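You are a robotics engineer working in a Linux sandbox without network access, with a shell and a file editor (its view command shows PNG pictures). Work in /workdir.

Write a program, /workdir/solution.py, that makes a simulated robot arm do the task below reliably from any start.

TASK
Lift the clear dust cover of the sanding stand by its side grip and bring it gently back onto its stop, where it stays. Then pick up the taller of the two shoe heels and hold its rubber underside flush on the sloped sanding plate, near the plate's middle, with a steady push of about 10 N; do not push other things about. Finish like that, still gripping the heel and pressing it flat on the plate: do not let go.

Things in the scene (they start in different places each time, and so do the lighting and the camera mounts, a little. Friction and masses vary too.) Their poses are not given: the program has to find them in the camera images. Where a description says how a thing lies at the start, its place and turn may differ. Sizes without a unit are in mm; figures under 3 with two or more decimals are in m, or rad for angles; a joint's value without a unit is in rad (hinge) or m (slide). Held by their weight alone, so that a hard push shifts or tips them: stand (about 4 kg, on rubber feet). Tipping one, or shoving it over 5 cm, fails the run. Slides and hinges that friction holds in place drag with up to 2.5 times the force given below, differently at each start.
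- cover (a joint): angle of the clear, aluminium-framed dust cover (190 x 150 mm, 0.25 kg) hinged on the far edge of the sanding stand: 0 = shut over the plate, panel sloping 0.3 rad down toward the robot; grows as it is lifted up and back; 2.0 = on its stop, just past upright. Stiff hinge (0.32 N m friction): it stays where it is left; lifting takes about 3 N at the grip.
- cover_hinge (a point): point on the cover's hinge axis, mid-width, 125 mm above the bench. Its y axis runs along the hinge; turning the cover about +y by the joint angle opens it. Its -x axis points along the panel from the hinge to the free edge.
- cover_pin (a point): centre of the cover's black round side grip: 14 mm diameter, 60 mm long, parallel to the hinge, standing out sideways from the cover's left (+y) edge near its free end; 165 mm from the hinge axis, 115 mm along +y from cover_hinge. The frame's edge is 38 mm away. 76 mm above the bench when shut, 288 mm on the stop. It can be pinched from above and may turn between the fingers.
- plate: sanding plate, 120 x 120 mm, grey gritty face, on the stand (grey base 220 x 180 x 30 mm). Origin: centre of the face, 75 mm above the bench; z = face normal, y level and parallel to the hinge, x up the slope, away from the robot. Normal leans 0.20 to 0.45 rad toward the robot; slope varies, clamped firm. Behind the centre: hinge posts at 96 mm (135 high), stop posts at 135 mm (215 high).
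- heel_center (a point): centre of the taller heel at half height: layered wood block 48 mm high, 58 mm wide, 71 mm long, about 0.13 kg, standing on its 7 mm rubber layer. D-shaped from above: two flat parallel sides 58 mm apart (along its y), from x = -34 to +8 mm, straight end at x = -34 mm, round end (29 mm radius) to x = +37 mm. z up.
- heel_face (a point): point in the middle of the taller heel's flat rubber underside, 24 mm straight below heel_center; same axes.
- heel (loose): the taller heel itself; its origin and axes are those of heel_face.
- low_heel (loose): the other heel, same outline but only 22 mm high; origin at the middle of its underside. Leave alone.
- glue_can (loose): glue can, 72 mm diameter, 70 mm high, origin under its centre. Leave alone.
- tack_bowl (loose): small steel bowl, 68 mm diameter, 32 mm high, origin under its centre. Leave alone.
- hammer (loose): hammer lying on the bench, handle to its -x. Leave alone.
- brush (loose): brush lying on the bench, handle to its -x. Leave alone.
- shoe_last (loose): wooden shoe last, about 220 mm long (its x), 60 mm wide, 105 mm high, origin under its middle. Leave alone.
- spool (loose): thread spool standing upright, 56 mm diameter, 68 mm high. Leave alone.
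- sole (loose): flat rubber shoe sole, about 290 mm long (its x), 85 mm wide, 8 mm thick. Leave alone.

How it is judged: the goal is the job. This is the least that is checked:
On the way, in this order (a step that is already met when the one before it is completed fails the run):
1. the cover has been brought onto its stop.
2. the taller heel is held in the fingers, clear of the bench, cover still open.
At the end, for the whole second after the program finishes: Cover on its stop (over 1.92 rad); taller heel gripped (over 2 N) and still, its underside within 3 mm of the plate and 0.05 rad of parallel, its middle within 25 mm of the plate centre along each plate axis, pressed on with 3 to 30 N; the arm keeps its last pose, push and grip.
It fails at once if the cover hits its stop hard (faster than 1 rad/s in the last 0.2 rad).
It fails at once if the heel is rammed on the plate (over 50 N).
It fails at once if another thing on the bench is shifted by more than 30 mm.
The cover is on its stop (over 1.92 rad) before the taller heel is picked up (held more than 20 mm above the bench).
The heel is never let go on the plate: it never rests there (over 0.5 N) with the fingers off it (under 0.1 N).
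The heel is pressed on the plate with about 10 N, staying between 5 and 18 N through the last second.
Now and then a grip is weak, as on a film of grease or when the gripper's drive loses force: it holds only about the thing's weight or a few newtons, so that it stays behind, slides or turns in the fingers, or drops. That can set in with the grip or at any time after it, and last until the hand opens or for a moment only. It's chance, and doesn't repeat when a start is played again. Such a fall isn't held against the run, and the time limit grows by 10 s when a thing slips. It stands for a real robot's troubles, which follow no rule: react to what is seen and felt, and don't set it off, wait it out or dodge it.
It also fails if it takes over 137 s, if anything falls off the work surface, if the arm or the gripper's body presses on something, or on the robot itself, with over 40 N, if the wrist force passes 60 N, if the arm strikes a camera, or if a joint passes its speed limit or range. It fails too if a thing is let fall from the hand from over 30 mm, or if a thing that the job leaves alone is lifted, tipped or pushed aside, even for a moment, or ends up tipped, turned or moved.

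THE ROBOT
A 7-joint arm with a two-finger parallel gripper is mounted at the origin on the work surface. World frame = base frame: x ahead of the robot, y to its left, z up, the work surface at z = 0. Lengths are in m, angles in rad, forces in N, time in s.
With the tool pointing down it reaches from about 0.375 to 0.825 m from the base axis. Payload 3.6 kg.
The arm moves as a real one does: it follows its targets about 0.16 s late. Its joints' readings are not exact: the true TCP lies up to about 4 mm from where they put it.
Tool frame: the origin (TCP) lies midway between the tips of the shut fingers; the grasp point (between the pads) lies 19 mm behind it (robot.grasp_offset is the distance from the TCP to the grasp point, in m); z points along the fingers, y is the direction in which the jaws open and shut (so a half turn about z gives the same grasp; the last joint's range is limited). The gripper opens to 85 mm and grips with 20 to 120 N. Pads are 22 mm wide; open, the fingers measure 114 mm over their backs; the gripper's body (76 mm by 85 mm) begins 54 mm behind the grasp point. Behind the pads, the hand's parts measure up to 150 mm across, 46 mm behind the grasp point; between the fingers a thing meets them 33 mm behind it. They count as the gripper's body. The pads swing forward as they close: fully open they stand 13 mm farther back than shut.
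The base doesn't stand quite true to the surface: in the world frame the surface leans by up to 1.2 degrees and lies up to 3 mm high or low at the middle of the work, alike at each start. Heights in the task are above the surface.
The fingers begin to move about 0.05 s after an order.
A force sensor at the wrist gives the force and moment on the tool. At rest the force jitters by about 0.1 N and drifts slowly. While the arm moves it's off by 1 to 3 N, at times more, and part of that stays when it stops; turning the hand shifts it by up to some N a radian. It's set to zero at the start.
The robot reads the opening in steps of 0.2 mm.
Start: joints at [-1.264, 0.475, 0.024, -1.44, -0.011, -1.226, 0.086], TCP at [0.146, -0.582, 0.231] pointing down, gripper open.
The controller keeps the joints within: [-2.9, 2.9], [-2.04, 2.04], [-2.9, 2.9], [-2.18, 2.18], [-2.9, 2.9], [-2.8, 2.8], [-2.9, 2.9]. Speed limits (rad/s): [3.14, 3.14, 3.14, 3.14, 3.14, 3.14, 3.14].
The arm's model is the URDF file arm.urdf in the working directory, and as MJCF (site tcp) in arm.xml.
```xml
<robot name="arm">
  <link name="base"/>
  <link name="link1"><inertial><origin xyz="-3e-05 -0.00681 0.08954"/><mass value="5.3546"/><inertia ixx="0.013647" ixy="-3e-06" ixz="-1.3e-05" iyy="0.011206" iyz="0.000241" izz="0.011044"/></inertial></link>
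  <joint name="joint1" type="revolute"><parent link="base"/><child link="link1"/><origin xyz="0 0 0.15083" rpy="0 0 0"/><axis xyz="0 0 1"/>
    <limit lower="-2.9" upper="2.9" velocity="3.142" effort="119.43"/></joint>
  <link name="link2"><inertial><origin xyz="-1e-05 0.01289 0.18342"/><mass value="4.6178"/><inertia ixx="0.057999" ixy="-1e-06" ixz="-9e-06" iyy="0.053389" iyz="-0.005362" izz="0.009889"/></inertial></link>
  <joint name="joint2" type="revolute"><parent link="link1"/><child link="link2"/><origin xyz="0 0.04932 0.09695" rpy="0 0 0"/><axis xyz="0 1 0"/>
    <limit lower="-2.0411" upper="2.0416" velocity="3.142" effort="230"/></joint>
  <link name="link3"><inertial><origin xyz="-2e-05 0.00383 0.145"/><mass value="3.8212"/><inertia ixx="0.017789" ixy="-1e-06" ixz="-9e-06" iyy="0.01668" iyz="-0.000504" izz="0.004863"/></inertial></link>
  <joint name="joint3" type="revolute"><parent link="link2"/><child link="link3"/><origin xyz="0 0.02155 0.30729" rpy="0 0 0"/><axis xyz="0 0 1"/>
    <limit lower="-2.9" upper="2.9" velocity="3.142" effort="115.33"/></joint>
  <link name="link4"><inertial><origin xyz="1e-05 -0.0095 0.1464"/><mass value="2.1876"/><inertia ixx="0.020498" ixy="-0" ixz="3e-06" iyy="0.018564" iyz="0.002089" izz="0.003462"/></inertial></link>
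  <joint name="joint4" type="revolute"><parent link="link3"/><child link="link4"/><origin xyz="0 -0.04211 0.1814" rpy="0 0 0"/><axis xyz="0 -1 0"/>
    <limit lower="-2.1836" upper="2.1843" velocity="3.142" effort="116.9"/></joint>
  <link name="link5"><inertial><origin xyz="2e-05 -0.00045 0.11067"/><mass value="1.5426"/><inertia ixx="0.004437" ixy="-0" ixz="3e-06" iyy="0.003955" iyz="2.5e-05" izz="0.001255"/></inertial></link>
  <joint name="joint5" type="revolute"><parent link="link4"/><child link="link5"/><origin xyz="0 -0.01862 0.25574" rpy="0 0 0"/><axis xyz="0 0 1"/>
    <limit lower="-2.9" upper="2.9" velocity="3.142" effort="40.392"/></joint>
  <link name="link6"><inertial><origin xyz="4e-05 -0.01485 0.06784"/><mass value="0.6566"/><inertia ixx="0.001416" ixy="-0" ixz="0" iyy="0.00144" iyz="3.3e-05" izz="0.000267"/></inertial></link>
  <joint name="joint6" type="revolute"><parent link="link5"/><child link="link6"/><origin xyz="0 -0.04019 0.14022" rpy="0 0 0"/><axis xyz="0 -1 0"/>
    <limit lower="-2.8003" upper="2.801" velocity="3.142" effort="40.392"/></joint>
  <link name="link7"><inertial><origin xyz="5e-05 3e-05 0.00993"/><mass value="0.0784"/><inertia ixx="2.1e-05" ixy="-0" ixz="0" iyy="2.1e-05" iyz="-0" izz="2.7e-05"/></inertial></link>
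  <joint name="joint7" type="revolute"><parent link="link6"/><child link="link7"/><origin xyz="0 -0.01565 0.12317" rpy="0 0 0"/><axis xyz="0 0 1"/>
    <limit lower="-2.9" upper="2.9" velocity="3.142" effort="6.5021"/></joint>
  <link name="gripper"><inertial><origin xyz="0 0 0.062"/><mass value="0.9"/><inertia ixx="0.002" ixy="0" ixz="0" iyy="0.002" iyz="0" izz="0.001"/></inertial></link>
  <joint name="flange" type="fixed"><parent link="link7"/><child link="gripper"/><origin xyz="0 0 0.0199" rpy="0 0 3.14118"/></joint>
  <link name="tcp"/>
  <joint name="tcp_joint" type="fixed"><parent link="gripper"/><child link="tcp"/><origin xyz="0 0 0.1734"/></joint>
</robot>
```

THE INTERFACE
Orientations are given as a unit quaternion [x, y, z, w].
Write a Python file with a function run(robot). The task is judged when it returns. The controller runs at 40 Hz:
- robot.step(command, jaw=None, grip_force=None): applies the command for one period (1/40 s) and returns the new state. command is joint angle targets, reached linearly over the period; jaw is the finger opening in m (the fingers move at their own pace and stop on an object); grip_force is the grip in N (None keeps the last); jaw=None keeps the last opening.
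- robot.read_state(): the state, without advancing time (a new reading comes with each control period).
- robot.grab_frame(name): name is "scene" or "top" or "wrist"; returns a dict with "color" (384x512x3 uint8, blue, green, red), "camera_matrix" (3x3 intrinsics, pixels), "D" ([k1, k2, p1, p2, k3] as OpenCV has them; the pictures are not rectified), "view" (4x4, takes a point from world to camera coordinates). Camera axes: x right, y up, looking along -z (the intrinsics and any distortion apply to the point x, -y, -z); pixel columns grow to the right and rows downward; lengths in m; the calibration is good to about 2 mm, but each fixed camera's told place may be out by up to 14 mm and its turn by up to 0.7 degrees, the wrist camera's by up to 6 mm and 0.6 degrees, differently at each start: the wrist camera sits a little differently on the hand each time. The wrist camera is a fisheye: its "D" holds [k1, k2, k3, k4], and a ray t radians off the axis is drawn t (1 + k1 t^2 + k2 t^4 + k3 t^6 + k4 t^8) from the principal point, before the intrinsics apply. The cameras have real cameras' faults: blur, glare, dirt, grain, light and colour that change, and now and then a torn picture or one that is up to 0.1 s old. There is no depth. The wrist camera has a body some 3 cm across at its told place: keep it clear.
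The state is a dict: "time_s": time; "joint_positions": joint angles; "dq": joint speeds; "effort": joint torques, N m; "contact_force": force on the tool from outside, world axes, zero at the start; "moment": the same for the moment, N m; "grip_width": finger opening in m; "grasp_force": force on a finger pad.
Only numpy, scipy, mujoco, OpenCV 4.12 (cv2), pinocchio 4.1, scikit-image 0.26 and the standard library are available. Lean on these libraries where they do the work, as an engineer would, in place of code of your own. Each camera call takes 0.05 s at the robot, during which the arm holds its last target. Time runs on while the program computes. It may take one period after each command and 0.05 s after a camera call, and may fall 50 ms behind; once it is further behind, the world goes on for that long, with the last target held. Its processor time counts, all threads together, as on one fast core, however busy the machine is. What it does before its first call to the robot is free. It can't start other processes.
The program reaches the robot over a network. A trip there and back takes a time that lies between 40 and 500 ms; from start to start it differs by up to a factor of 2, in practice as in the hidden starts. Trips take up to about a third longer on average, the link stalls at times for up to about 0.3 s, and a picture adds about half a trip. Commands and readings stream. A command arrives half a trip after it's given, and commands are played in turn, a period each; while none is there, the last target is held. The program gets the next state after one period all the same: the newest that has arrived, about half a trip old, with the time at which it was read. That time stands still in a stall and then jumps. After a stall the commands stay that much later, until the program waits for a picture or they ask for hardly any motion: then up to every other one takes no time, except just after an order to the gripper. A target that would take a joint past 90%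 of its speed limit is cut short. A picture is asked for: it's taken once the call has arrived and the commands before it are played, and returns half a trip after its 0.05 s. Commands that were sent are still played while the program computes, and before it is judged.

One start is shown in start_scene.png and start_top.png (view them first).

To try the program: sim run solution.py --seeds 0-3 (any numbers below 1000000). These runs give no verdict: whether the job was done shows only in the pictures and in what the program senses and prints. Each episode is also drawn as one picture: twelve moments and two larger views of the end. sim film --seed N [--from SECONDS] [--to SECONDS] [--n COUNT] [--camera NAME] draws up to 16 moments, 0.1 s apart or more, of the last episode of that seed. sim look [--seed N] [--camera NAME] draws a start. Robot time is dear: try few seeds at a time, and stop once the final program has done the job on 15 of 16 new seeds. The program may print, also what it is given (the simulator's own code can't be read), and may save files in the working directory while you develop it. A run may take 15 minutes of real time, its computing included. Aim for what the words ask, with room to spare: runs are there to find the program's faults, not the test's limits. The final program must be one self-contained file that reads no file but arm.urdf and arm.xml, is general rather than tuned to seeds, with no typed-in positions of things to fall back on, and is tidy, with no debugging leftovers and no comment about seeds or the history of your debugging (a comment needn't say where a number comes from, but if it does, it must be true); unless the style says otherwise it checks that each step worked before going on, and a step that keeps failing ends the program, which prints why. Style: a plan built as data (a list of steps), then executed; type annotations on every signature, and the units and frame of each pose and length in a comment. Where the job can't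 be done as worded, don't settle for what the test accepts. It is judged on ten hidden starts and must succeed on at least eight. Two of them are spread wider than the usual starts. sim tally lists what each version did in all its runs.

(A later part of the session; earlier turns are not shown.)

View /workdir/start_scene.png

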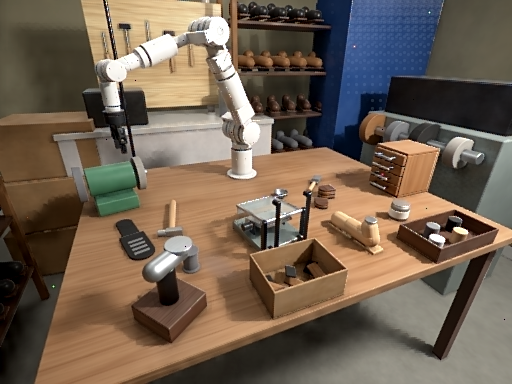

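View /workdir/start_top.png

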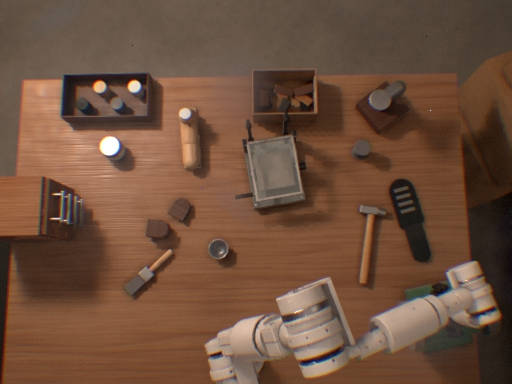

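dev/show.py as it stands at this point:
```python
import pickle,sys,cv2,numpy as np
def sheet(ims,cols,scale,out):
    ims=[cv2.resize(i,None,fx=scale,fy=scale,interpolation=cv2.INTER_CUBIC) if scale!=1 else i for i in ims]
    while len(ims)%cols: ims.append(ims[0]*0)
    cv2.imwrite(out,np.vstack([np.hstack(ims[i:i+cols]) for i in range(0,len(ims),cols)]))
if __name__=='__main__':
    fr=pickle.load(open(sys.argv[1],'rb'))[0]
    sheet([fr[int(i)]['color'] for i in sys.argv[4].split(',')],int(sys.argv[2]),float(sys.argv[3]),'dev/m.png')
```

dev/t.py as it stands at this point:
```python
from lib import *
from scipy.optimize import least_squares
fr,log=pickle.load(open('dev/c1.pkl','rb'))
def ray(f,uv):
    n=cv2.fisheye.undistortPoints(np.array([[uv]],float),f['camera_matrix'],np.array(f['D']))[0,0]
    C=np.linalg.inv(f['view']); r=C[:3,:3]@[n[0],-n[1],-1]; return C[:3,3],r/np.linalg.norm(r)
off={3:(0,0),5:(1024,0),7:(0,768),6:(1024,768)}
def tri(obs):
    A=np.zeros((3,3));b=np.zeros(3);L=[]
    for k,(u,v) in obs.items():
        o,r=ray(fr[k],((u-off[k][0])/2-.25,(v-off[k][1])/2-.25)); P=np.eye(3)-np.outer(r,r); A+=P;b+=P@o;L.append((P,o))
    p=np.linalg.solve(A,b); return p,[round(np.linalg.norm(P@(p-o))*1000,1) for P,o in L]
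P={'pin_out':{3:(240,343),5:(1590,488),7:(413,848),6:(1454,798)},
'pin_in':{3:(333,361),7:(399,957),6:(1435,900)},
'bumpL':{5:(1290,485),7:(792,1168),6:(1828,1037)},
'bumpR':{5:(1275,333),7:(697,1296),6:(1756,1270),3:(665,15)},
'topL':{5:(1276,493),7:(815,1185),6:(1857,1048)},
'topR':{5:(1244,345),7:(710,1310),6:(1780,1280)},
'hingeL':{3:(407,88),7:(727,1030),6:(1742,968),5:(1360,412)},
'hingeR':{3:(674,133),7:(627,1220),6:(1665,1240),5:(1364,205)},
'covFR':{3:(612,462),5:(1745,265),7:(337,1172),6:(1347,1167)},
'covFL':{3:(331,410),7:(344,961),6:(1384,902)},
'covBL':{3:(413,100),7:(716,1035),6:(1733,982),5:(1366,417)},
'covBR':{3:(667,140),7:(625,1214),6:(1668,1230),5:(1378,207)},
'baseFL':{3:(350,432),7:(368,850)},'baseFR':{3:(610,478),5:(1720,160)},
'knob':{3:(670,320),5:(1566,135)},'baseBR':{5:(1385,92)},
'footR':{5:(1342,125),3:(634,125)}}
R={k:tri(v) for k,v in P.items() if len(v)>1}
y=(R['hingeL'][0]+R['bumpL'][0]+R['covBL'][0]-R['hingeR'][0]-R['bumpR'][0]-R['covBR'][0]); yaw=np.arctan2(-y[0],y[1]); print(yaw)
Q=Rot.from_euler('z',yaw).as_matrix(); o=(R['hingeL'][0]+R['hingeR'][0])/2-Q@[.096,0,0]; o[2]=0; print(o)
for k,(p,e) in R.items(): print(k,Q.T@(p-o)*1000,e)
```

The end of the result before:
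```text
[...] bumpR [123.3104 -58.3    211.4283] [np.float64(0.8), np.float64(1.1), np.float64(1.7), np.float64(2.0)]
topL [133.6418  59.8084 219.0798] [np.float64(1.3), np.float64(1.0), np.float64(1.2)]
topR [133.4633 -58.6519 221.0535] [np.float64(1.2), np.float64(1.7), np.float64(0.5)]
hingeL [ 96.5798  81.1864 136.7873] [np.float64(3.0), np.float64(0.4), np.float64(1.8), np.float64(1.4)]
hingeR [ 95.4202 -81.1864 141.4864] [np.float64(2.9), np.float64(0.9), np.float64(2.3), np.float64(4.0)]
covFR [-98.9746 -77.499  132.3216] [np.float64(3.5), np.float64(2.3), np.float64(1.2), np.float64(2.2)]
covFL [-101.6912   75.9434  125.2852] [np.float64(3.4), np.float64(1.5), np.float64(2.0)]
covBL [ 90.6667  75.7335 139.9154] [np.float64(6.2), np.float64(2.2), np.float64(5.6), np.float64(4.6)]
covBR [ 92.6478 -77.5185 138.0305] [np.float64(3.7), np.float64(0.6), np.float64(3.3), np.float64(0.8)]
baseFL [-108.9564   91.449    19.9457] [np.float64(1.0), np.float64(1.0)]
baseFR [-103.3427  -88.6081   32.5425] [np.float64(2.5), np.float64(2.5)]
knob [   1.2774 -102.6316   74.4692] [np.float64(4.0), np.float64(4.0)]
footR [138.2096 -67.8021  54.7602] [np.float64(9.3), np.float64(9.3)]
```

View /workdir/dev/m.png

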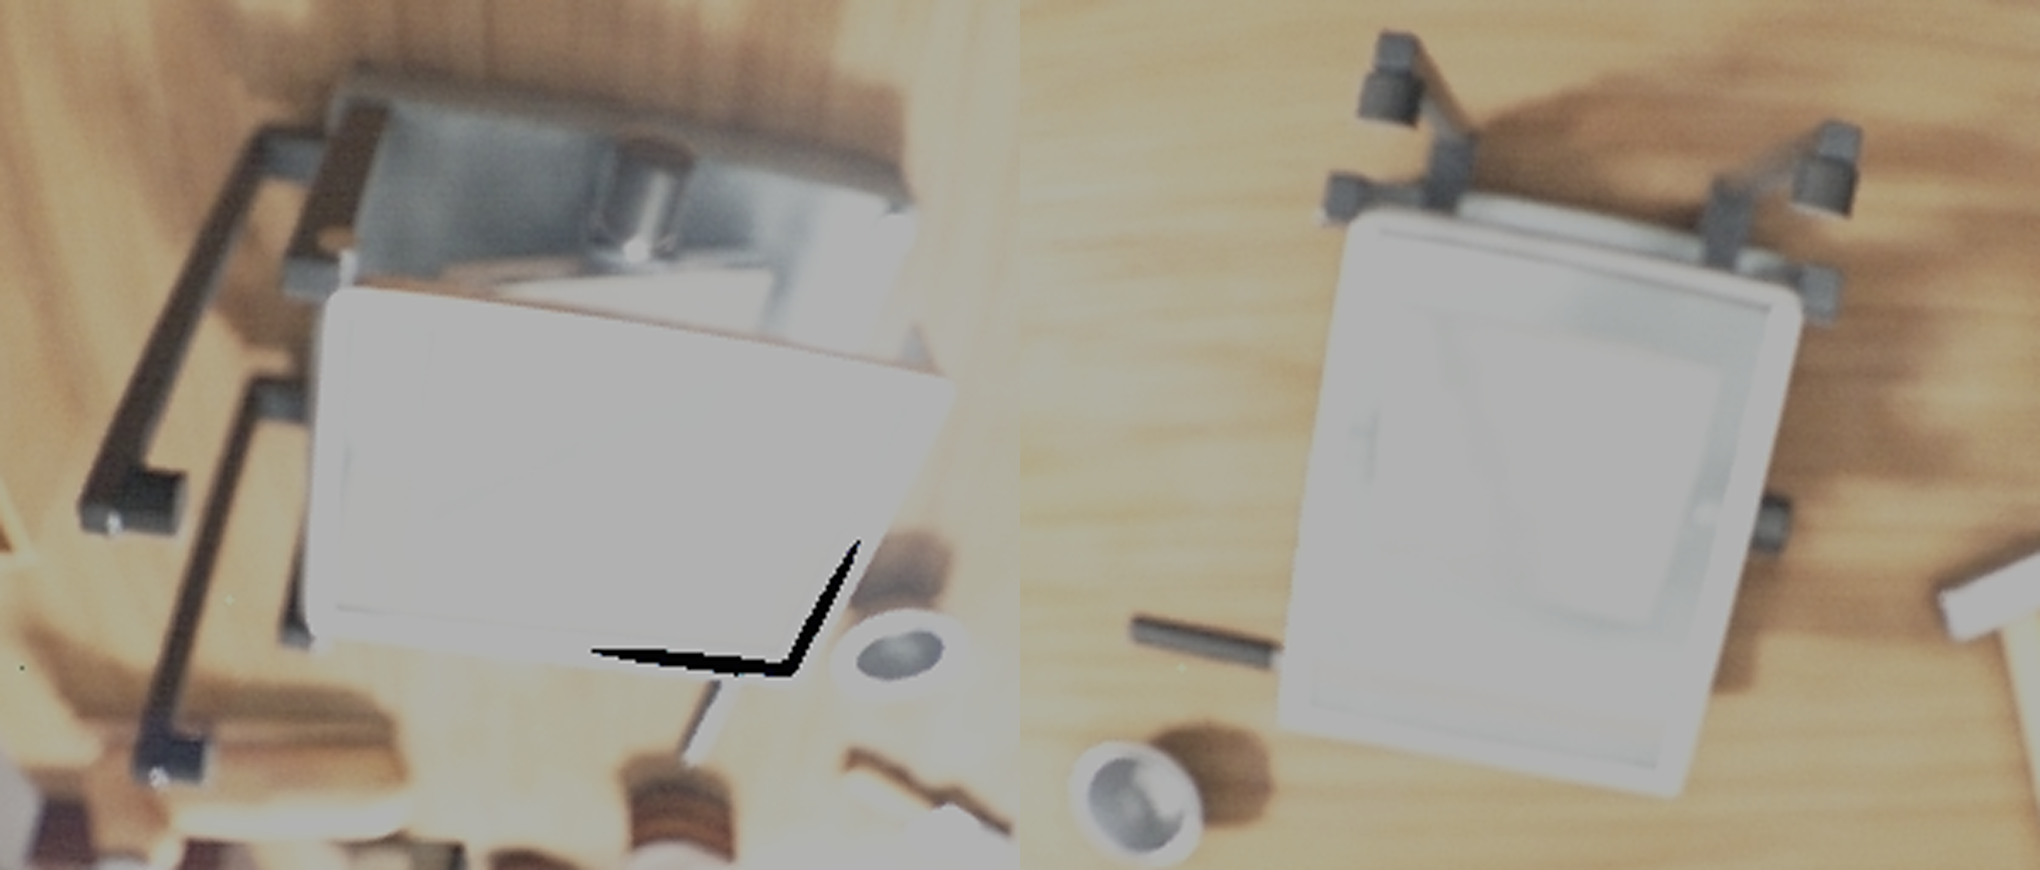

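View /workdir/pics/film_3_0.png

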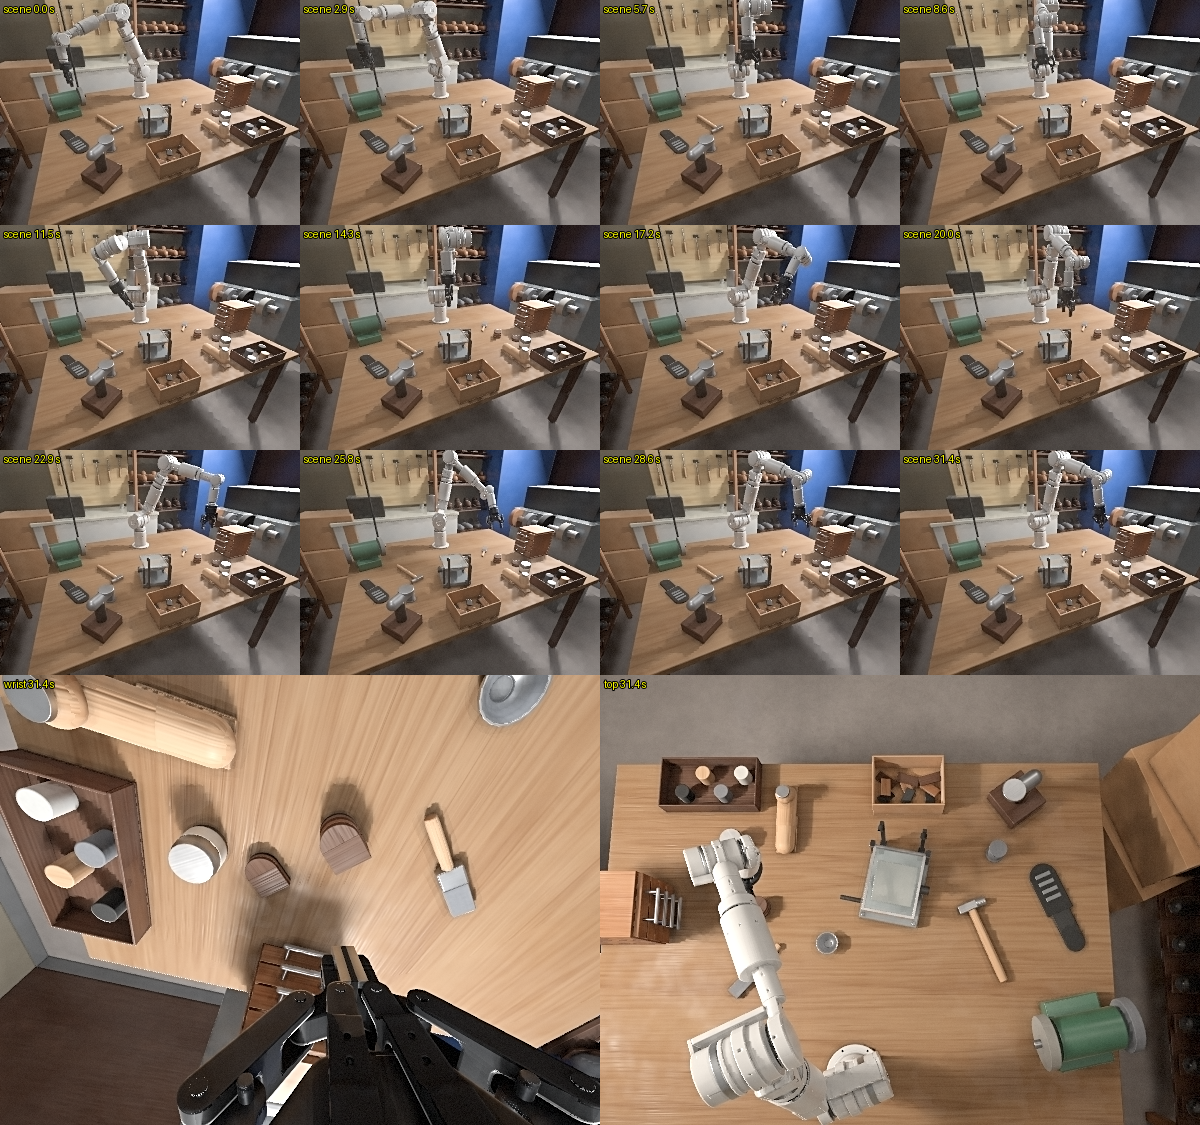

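```bash
cd /workdir && mkdir -p dev/tops && for s in $(seq 0 41); do p=$(sim look --seed $s --camera top | awk '{print $2}'); mv $p dev/tops/$s.png; done; python3 - <<'E'
import cv2,sys
sys.path.insert(0,'/workdir/dev')
from show import sheet
sheet([cv2.imread(f'/workdir/dev/tops/{i}.png')[70:320,20:420] for i in range(6,36)],5,1,'/workdir/dev/m.png')
E
```

View /workdir/dev/m.png

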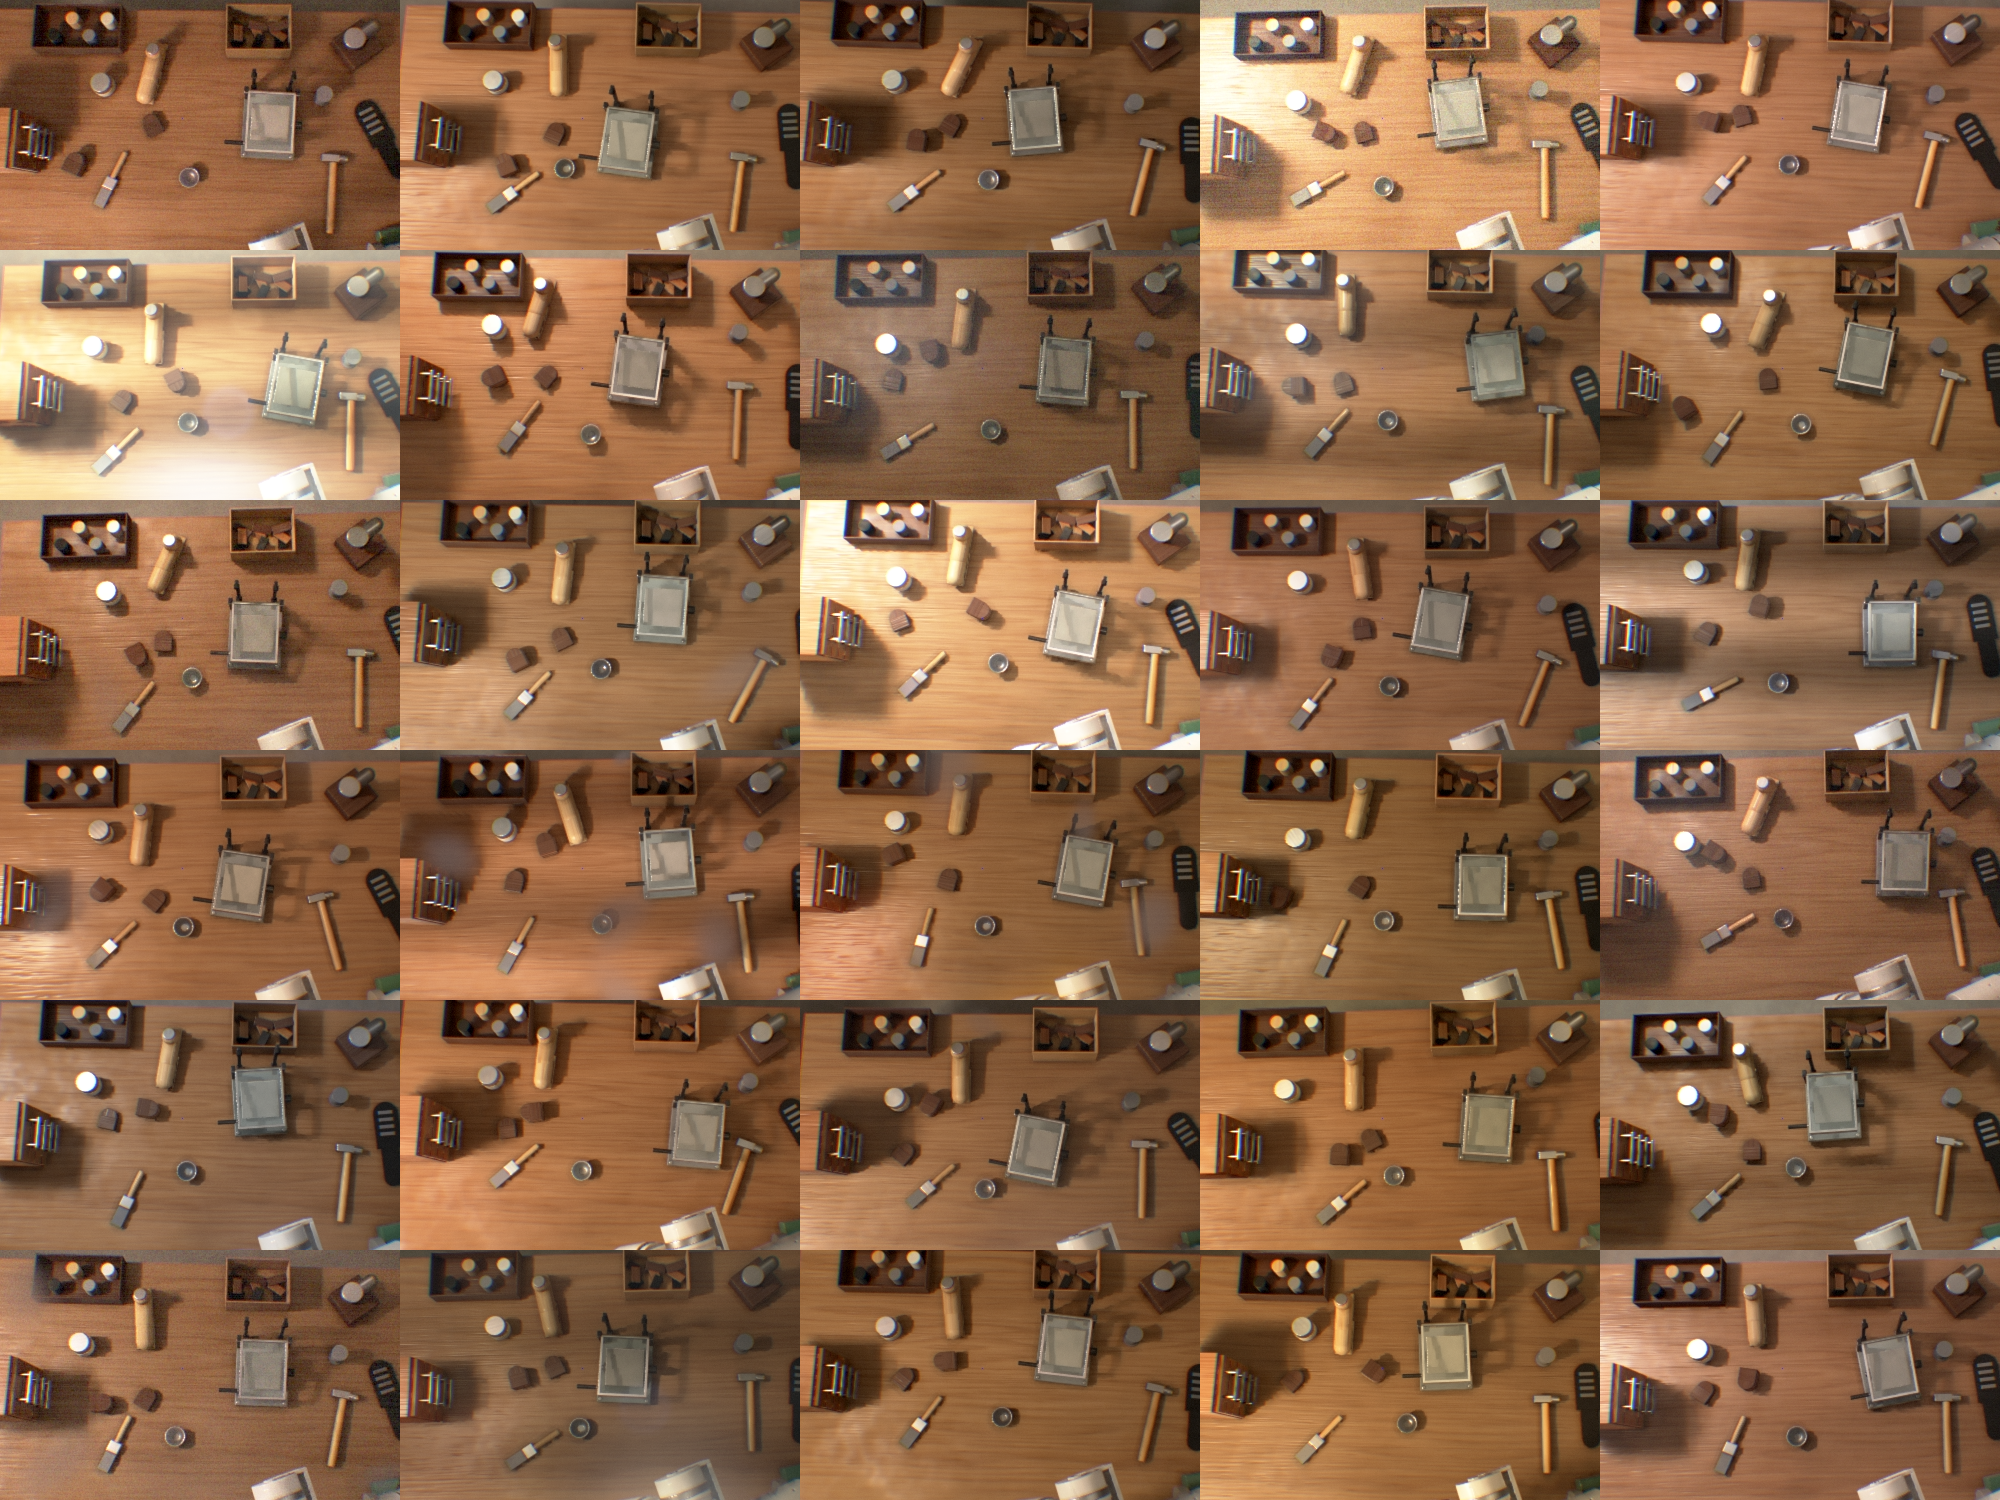

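```bash
cd /workdir && mkdir -p src && cat > src/a_head.py <<'E'
"""Open the sanding stand's dust cover, then press the taller heel flush on the sanding plate.

Units: m, rad, N, s throughout, unless a name or comment says px. A pose is a 4x4 matrix that takes
points from the frame it describes into its parent frame (the world unless a comment names another).

Frames:
  world  the robot's base: x ahead, y left, z up.
  tool   origin at the TCP, z along the fingers, y along the jaws' travel; the camera is on the +x side.
  stand  origin on the bench under the plate's centre, x toward the hinge, y along the hinge, z up.
  cover  origin on the hinge axis at mid-width, -x along the panel, y along the hinge.
  plate  origin at the centre of the face, z its normal, x up the slope.
  heel   origin in the middle of the underside, x toward the round end, z up.
"""
from __future__ import annotations

from dataclasses import dataclass, field
from typing import Any, Callable, Iterable, Sequence

import cv2
import mujoco
import numpy as np
from scipy.optimize import least_squares
from scipy.spatial import ConvexHull
from scipy.spatial.transform import Rotation
from skimage.feature import peak_local_max

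Array = np.ndarray
Vector = Sequence[float] | np.ndarray

cv2.setNumThreads(1)

PERIOD = 1 / 40                          # s, one control period

HINGE = np.array([0.096, 0.0, 0.125])    # m, stand frame
PIN = np.array([-0.165, 0.115, 0.0])     # m, cover frame: centre of the side grip
PIN_DIAMETER = 0.014                     # m
SHUT_SLOPE = 0.3                         # rad, the shut panel's slope
STOP_ANGLE = 2.0                         # rad, cover on its stop
PLATE_HEIGHT = 0.075                     # m, the face's centre above the bench
SLOPE_RANGE = (0.20, 0.45)               # rad, lean of the plate's normal
HEEL_WIDTH = 0.058                       # m, across the flat sides
TALL, LOW = 0.048, 0.022                 # m, heights of the two heels


class StepFailed(Exception):
    """A step did not have its effect; the message says why."""


# ---------------------------------------------------------------- poses

def pose(shift: Vector = (0, 0, 0), turn: Vector = (0, 0, 0)) -> Array:
    """Pose from a shift (m) and a rotation vector (rad), both in the parent frame."""
    result = np.eye(4)
    result[:3, :3] = cv2.Rodrigues(np.array(turn, float))[0]
    result[:3, 3] = shift
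    return result


def apply(frame: Array, points: Vector) -> Array:
    """Points (m) given in `frame`, expressed in its parent frame."""
    return np.asarray(points) @ frame[:3, :3].T + frame[:3, 3]


def turn_between(start: Array, end: Array) -> Array:
    """Rotation vector (rad, parent frame) that turns pose `start` into pose `end`."""
    return Rotation.from_matrix(end[:3, :3] @ start[:3, :3].T).as_rotvec()


def heading(frame: Array) -> float:
    """Direction (rad, about the parent's z) of a pose's x axis."""
    return float(np.arctan2(frame[1, 0], frame[0, 0]))


def wrap(angle: float) -> float:
    """The same angle (rad) within +-pi."""
    return (angle + np.pi) % (2 * np.pi) - np.pi


def pointing_down(position: Vector, yaw: float) -> Array:
    """Tool pose at `position` (m) with z along the parent's -z and x turned by `yaw` (rad)."""
    return pose(position, (0, 0, yaw)) @ pose(turn=(np.pi, 0, 0))


E
cat > src/b_vision.py <<'E'
# ---------------------------------------------------------------- shapes

@dataclass
class Solid:
    """A convex part of a thing. `corners` (m) are in the frame named by `body`."""
    body: str
    corners: Array
    dark: bool = False       # darker than whatever lies behind it
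    hides: bool = True       # hides the edges behind it
    tracked: bool = True     # its outline is looked for in the pictures
    faces: Array = field(init=False)

    def __post_init__(self) -> None:
        self.faces = np.unique(ConvexHull(self.corners).equations.round(6), axis=0)


def box(low: Vector, high: Vector) -> Array:
    """Corners (m) of the box between two opposite corners (m)."""
    return np.array(np.meshgrid(*zip(low, high))).reshape(3, -1).T


def rod(centre: Vector, axis: int, length: float, diameter: float) -> Array:
    """Rim points (m) of a cylinder along a coordinate axis."""
    angles = np.linspace(0, 2 * np.pi, 12, endpoint=False)
    rim = diameter / 2 * np.c_[np.cos(angles), np.sin(angles)]
    return np.vstack([np.insert(rim, axis, end, axis=1) for end in (-length / 2, length / 2)]) + centre


def heel_slab(bottom: float, top: float) -> Array:
    """Corners (m, heel frame) of the D outline between two heights (m)."""
    angles = np.linspace(-np.pi / 2, np.pi / 2, 13)
    radius = HEEL_WIDTH / 2
    outline = np.vstack([np.c_[0.008 + radius * np.cos(angles), radius * np.sin(angles)],
                         [[-0.034, radius], [-0.034, -radius]]])
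    return np.vstack([np.insert(outline, 2, z, axis=1) for z in (bottom, top)])


def heel_solids(height: float) -> list[Solid]:
    """A heel of the given height (m): its silhouette and the outline of its top."""
    return [Solid("heel", heel_slab(0, height), dark=True),
            Solid("heel", heel_slab(height - 1e-4, height), hides=False)]


# Sizes that the task does not give were measured in wrist pictures.
FRAME_SOLIDS = [Solid("stand", box((-0.110, -0.090, 0.003), (0.110, 0.090, 0.030))),
                Solid("stand", rod((0.0, -0.088, 0.065), 1, 0.030, 0.026), dark=True)] + [
    Solid("stand", corners * (1, side, 1), dark=True) for side in (1, -1) for corners in (
        box((0.089, 0.077, 0.030), (0.103, 0.088, 0.135)),     # hinge post
        box((0.130, 0.054, 0.020), (0.140, 0.066, 0.215)),     # stop post
        rod((0.122, 0.060, 0.207), 0, 0.016, 0.016))]          # its bumper
COVER_SOLIDS = [Solid("cover", box((-0.192, -0.077, -0.004), (0.002, 0.077, 0.004))),
                Solid("cover", rod(PIN, 1, 0.060, PIN_DIAMETER), dark=True)]
PLATE_SOLIDS = [Solid("plate", box((-0.060, -0.060, -0.001), (0.060, 0.060, 0.0)))]


# ---------------------------------------------------------------- pictures

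class Picture:
    """A camera frame with its projection and its edge images."""

    def __init__(self, frame: dict[str, Any], on_wrist: bool) -> None:
        self.on_wrist = on_wrist
        self.colour = frame["color"]
        self.matrix = np.array(frame["camera_matrix"], float)
        self.distortion = np.array(frame["D"], float)
        # Told pose of the camera in OpenCV's axes (y down, looking along +z).
        self.told = np.linalg.inv(frame["view"]) @ np.diag([1.0, -1.0, -1.0, 1.0])
        lab = cv2.cvtColor(cv2.medianBlur(self.colour, 3).astype(np.float32) / 255, cv2.COLOR_BGR2Lab)
        lab = cv2.GaussianBlur(lab, (0, 0), 1.0)
        slopes = np.stack([cv2.Sobel(lab, -1, 1, 0), cv2.Sobel(lab, -1, 0, 1)]) / 8
        grain = np.median(np.abs(slopes[:, ::4, ::4]), axis=(0, 1, 2))
        self.slopes = (slopes / np.maximum(5 * grain, 1.0)).astype(np.float32)
        self.last_row = 255 if on_wrist else self.colour.shape[0] - 3   # px; the hand fills the rest

    def project(self, camera: Array, points: Array) -> Array:
        """Pixels of world points (m), for the camera at pose `camera`."""
        local = np.ascontiguousarray((points - camera[:3, 3]) @ camera[:3, :3]).reshape(-1, 1, 3)
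        lens = cv2.fisheye.projectPoints if self.on_wrist else cv2.projectPoints
        return lens(local, np.zeros(3), np.zeros(3), self.matrix, self.distortion)[0][:, 0]

    def shows(self, pixels: Array) -> Array:
        """Which pixels lie in the usable part of the picture."""
        columns, rows = pixels[..., 0], pixels[..., 1]
        return (columns > 2) & (columns < self.colour.shape[1] - 3) & (rows > 2) & (rows < self.last_row)

    def contrast(self, pixels: Array, normals: Array, dark: Array) -> Array:
        """Strength, in multiples of the grain, of an edge facing `normals` at `pixels` (points x tries x 2)."""
        grid = pixels.astype(np.float32)
        by_x, by_y = (cv2.remap(slope, grid, None, cv2.INTER_LINEAR) for slope in self.slopes)
        normal_x, normal_y = normals.astype(np.float32).T[:, :, None, None]
        across, along = by_x * normal_x + by_y * normal_y, by_y * normal_x - by_x * normal_y
        strength = np.sqrt(np.einsum("ijk,ijk->ij", across, across))
        strength[dark[:, None] & (across[..., 0] < 0)] *= 0.3
        return np.maximum(strength - np.sqrt(np.einsum("ijk,ijk->ij", along, along)), 0) * self.shows(pixels)


@dataclass
class Outline:
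    """Points along the model's visible silhouettes in one picture."""
    bodies: Array    # name of each point's frame
    local: Array     # m, in that frame
    world: Array     # m
    pixels: Array    # px
    normals: Array   # unit vectors in the picture, pointing out of the solid
    dark: Array


def outline(picture: Picture, camera: Array, solids: Sequence[Solid], poses: dict[str, Array],
            spacing: float = 0.005) -> Outline:
    """Sample the solids' silhouettes about every `spacing` (m) and drop what is hidden."""
    eye = camera[:3, 3]
    owners, local, world, ahead = [], [], [], []
    for index, solid in enumerate(solids):
        frame = poses[solid.body]
        rays = (apply(frame, solid.corners) - eye) @ camera[:3, :3]
        if not solid.tracked or rays[:, 2].min() < 0.02:
            continue
        ring = cv2.convexHull((1e3 * rays[:, :2] / rays[:, 2:]).astype(np.float32), returnPoints=False)[:, 0]
        starts = solid.corners[ring]
        sides = np.roll(starts, -1, axis=0) - starts
        lengths = np.linalg.norm(sides, axis=1)
        ends = np.cumsum(lengths)
        arcs = np.arange(spacing / 2, ends[-1], spacing / 2 if solid.dark else spacing)
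        side = np.searchsorted(ends, arcs)
        tangents = sides[side] / lengths[side, None]
        points = starts[side] + tangents * (arcs - ends[side] + lengths[side])[:, None]
        owners.append(np.full(len(points), index))
        local.append(points)
        world.append(apply(frame, points))
        ahead.append(apply(frame, points + 1e-3 * tangents))
    if not owners:
        return Outline(np.empty(0, str), *np.empty((2, 0, 3)), *np.empty((2, 0, 2)), np.empty(0, bool))
    owners, local, world, ahead = (np.concatenate(part) for part in (owners, local, world, ahead))
    pixels = picture.project(camera, world)
    tangents = picture.project(camera, ahead) - pixels
    normals = tangents[:, ::-1] * (1, -1) / (np.linalg.norm(tangents, axis=1, keepdims=True) + 1e-9)
    seen = picture.shows(pixels)
    for index, solid in enumerate(solids):
        if solid.hides:
            inverse = np.linalg.inv(poses[solid.body])
            seen &= (owners == index) | ~blocked(solid, apply(inverse, eye), apply(inverse, world))
    bodies = np.array([solid.body for solid in solids])[owners]
    dark = np.array([solid.dark for solid in solids])[owners]
    return Outline(*(part[seen] for part in (bodies, local, world, pixels, normals, dark)))


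def blocked(solid: Solid, eye: Array, points: Array) -> Array:
    """Which sight lines from `eye` to `points` (m, the solid's frame) pass through the solid."""
    rates = (points - eye) @ solid.faces[:, :3].T + 1e-12
    crossings = -(solid.faces[:, :3] @ eye + solid.faces[:, 3]) / rates
    enter = np.where(rates < 0, crossings, 0).max(axis=1)
    leave = np.where(rates > 0, crossings, 1).min(axis=1)
    return leave - enter > 1e-3


# ---------------------------------------------------------------- the estimate of the scene

# Unknowns, and how far (one sigma) a fit may take each from its starting value.
SPREADS = {
    "mount": (0.003,) * 3 + (0.006,) * 3,   # m, rad: error of the wrist camera's told pose, camera frame
    "bench": (0.003, 0.015, 0.015),         # m, rad, rad: height mid-reach, lean about world x and y
    "stand": (0.05, 0.05, 0.3),             # m, m, rad: x, y and yaw in the world
    "cover": (0.3,),                        # rad, opening angle
    "slope": (0.1,),                        # rad, lean of the plate
    "heel": (0.05, 0.05, 0.5),              # m, m, rad: x, y and yaw in the world
}
MID_REACH = 0.6                             # m from the base axis
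VIEW_SLACK = 0.001                          # rad, error of the arm's pose that differs between pictures


@dataclass
class Scene:
    """Values of the unknowns in SPREADS, and the poses that follow from them."""
    values: dict[str, Array] = field(
        default_factory=lambda: {name: np.zeros(len(spread)) for name, spread in SPREADS.items()})

    def changed(self, **values: Vector | float) -> Scene:
        return Scene({**self.values, **{name: np.array(value, float, ndmin=1) for name, value in values.items()}})

    def on_bench(self, x: float, y: float, yaw: float) -> Array:
        """Pose of a thing standing on the bench at world x, y (m), turned by `yaw` (rad)."""
        height, lean_x, lean_y = self.values["bench"]
        z = height + lean_x * y - lean_y * (x - MID_REACH)
        return pose((x, y, z), (lean_x, lean_y, 0)) @ pose(turn=(0, 0, yaw))

    def poses(self) -> dict[str, Array]:
        """World pose of each body."""
        stand = self.on_bench(*self.values["stand"])
        return {"stand": stand,
                "cover": stand @ pose(HINGE, (0, self.values["cover"][0] - SHUT_SLOPE, 0)),
                "plate": stand @ pose((0, 0, PLATE_HEIGHT), (0, -self.values["slope"][0], 0)),
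                "heel": self.on_bench(*self.values["heel"])}

    def camera(self, picture: Picture) -> Array:
        """World pose of the camera that took `picture`."""
        mount = self.values["mount"]
        return picture.told @ pose(mount[:3], mount[3:]) if picture.on_wrist else picture.told


def match_scores(scene: Scene, picture: Picture, solids: Sequence[Solid], shifts: Array,
                 spacing: float = 0.008) -> tuple[Array, int]:
    """Summed edge evidence for the solids moved by each of `shifts` (m, world x and y), and the point count."""
    camera = scene.camera(picture)
    edges = outline(picture, camera, solids, scene.poses(), spacing)
    if not len(edges.pixels):
        return np.zeros(len(shifts)), 0
    rates = np.stack([(picture.project(camera, edges.world + 0.01 * axis) - edges.pixels) / 0.01
                      for axis in np.eye(3)[:2]], axis=1)
    strength = picture.contrast(edges.pixels[:, None] + shifts @ rates, edges.normals, edges.dark)
    return (strength / (strength + 1)).sum(axis=0), len(strength)


def shift_grid(reach: float, pitch: float) -> Array:
    """Shifts (m, world x and y) within `reach` (m), `pitch` (m) apart."""
    steps = pitch * np.arange(-round(reach / pitch), round(reach / pitch) + 1)
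    grid = np.stack(np.meshgrid(steps, steps), axis=-1).reshape(-1, 2)
    return grid[np.linalg.norm(grid, axis=1) <= reach + 1e-9]


def search(guesses: Iterable[Scene], pictures: Sequence[Picture], solids: Sequence[Solid], moved: str,
           shifts: Array) -> tuple[Scene, float]:
    """The guess, with body `moved` shifted on the bench, that the pictures support best; and its score (0 to 1)."""
    found = []
    for guess in guesses:
        sums, counts = zip(*(match_scores(guess, picture, solids, shifts) for picture in pictures))
        scores = np.sum(sums, axis=0) / (sum(counts) + 10)
        shifted = guess.values[moved] + (*shifts[scores.argmax()], 0)
        found.append((guess.changed(**{moved: shifted}), float(scores.max())))
    return max(found, key=lambda entry: entry[1])


def nearest_edges(picture: Picture, edges: Outline, reach: float) -> tuple[Array, Array]:
    """For each outline point, the picture's edge within `reach` (px) along its normal, and a weight (0 to 1)."""
    offsets = np.arange(-reach, reach + 0.1, 0.5)
    tries = edges.pixels[:, None] + offsets[:, None] * edges.normals[:, None]
    strength = picture.contrast(tries, edges.normals, edges.dark)
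    before, peak, after = strength[:, :-2], strength[:, 1:-1], strength[:, 2:]
    merit = (peak > before) * (peak >= after) * peak / (peak + 1) * np.exp(-(offsets[1:-1] / reach) ** 2)
    best = np.arange(len(merit)), merit.argmax(axis=1)
    curvature = np.minimum(before[best] - 2 * peak[best] + after[best], -1e-6)
    offset = offsets[best[1] + 1] + np.clip(0.25 * (before[best] - after[best]) / curvature, -0.25, 0.25)
    return edges.pixels + offset[:, None] * edges.normals, (merit[best] > 0) * peak[best] / (peak[best] + 1)


def refine(start: Scene, pictures: Sequence[Picture], solids: Sequence[Solid], free: Sequence[str],
           reaches: Sequence[float] = (6, 4, 3)) -> tuple[Scene, dict[str, float]]:
    """Fit the unknowns named in `free` to the pictures' edges, in rounds of shrinking reach (px).

    Also returns, per body, the share of its outline that has a clear edge within 1.5 px."""
    spreads = [np.array(SPREADS[name]) for name in free]
    splits = np.cumsum([len(spread) for spread in spreads])

    def unpack(x: Array) -> tuple[Scene, list[Array]]:
        *parts, slack = np.split(x, splits)
        scene = start.changed(**{name: start.values[name] + part * spread
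                                 for name, part, spread in zip(free, parts, spreads)})
        return scene, [scene.camera(picture) @ pose(turn=(*(VIEW_SLACK * turn), 0))
                       for picture, turn in zip(pictures, slack.reshape(-1, 2))]

    def misses(x: Array) -> Array:
        scene, cameras = unpack(x)
        poses, parts = scene.poses(), []
        for index, edges, targets, members in matches:
            world = np.empty_like(edges.local)
            for body, mask in members.items():
                world[mask] = apply(poses[body], edges.local[mask])
            parts.append(((pictures[index].project(cameras[index], world) - targets) * edges.normals).sum(axis=1))
        return np.concatenate(parts)

    x = np.zeros(splits[-1] + 2 * len(pictures))
    for reach in reaches:
        scene, cameras = unpack(x)
        matches, weights = [], []
        for index, (picture, camera) in enumerate(zip(pictures, cameras)):
            edges = outline(picture, camera, solids, scene.poses())
            if len(edges.pixels):
                targets, weight = nearest_edges(picture, edges, reach)
                matches.append((index, edges, targets, {body: edges.bodies == body for body in set(edges.bodies)}))
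                weights.append(weight)
        if not matches:
            return start, {solid.body: 0.0 for solid in solids}
        weight = np.concatenate(weights)
        # Within a round the misses are all but linear in the unknowns.
        here, origin = misses(x), x
        rates = np.stack([(misses(x + 1e-3 * axis) - here) / 1e-3 for axis in np.eye(len(x))], axis=1)
        scale = weight * 4 / reach
        system = np.vstack([rates * scale[:, None], np.eye(len(x))])
        known = np.r_[(rates @ origin - here) * scale, np.zeros(len(x))]
        x = least_squares(lambda y: system @ y - known, x, lambda y: system.copy(), loss="cauchy", max_nfev=12).x
    good = (np.abs(here + rates @ (x - origin)) < 1.5) & (weight > 0.3)
    bodies = np.concatenate([edges.bodies for _, edges, _, _ in matches])
    return unpack(x)[0], {solid.body: float(good[bodies == solid.body].sum() / max((bodies == solid.body).sum(), 10))
                          for solid in solids}


E
cat > dev/vis.py <<'E'
import sys,pickle,time
sys.path.insert(0,'/workdir'); sys.path.insert(0,'/workdir/dev')
import numpy as np, cv2
np.set_printoptions(precision=4,suppress=True,linewidth=170)
from solution import *
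from show import sheet
def draw(scene,pic,solids,scale=2,crop=None,im=None):
    if im is None: im=cv2.resize(pic.colour,None,fx=scale,fy=scale,interpolation=cv2.INTER_CUBIC)
    e=outline(pic,scene.camera(pic),solids,scene.poses())
    for p,n,d in zip(e.pixels,e.normals,e.dark):
        c=((p+.5)*scale-.5); cv2.circle(im,tuple((c*8).astype(int).tolist()),8,(0,255,0) if d else (0,0,255),-1,cv2.LINE_AA,3)
    if crop:
        c=((e.pixels.min(0)+e.pixels.max(0))/2*scale).astype(int) if len(e.pixels) else np.array([256,192])*scale
        return cv2.getRectSubPix(im,(crop[0],crop[1]),(float(c[0]),float(c[1])))
    return im
E
cat src/a_head.py src/b_vision.py > solution.py
cat > dev/t.py <<'E'
from vis import *
fr=pickle.load(open('dev/c1.pkl','rb'))[0]
t=time.time();P=[Picture(f,True) for f in fr[2:9]];print(time.time()-t)
s=Scene().changed(stand=(.548,-.1175,-.2),cover=.3,slope=.3)
S=FRAME_SOLIDS+COVER_SOLIDS
t=time.time();s,q=refine(s,P,S,['mount','bench','stand','cover'],(8,6,4,3)); print(s,q,time.time()-t)
sheet([draw(s,p,S,2.5,(680,640)) for p in P[:6]],3,1,'dev/m.png')
E
python3 dev/t.py
```

View /workdir/dev/m.png

```text
0.2395343780517578
Scene(values={'mount': array([ 0.0014, -0.0002,  0.0036,  0.006 ,  0.0007,  0.0026]), 'bench': array([-0.    , -0.0185, -0.0124]), 'stand': array([ 0.5492, -0.1204, -0.2031]), 'cover': array([0.3369]), 'slope': array([0.3]), 'heel': array([0., 0., 0.])}) {'stand': 0.5942028985507246, 'cover': 0.5708841463414634} 0.4966089725494385
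```

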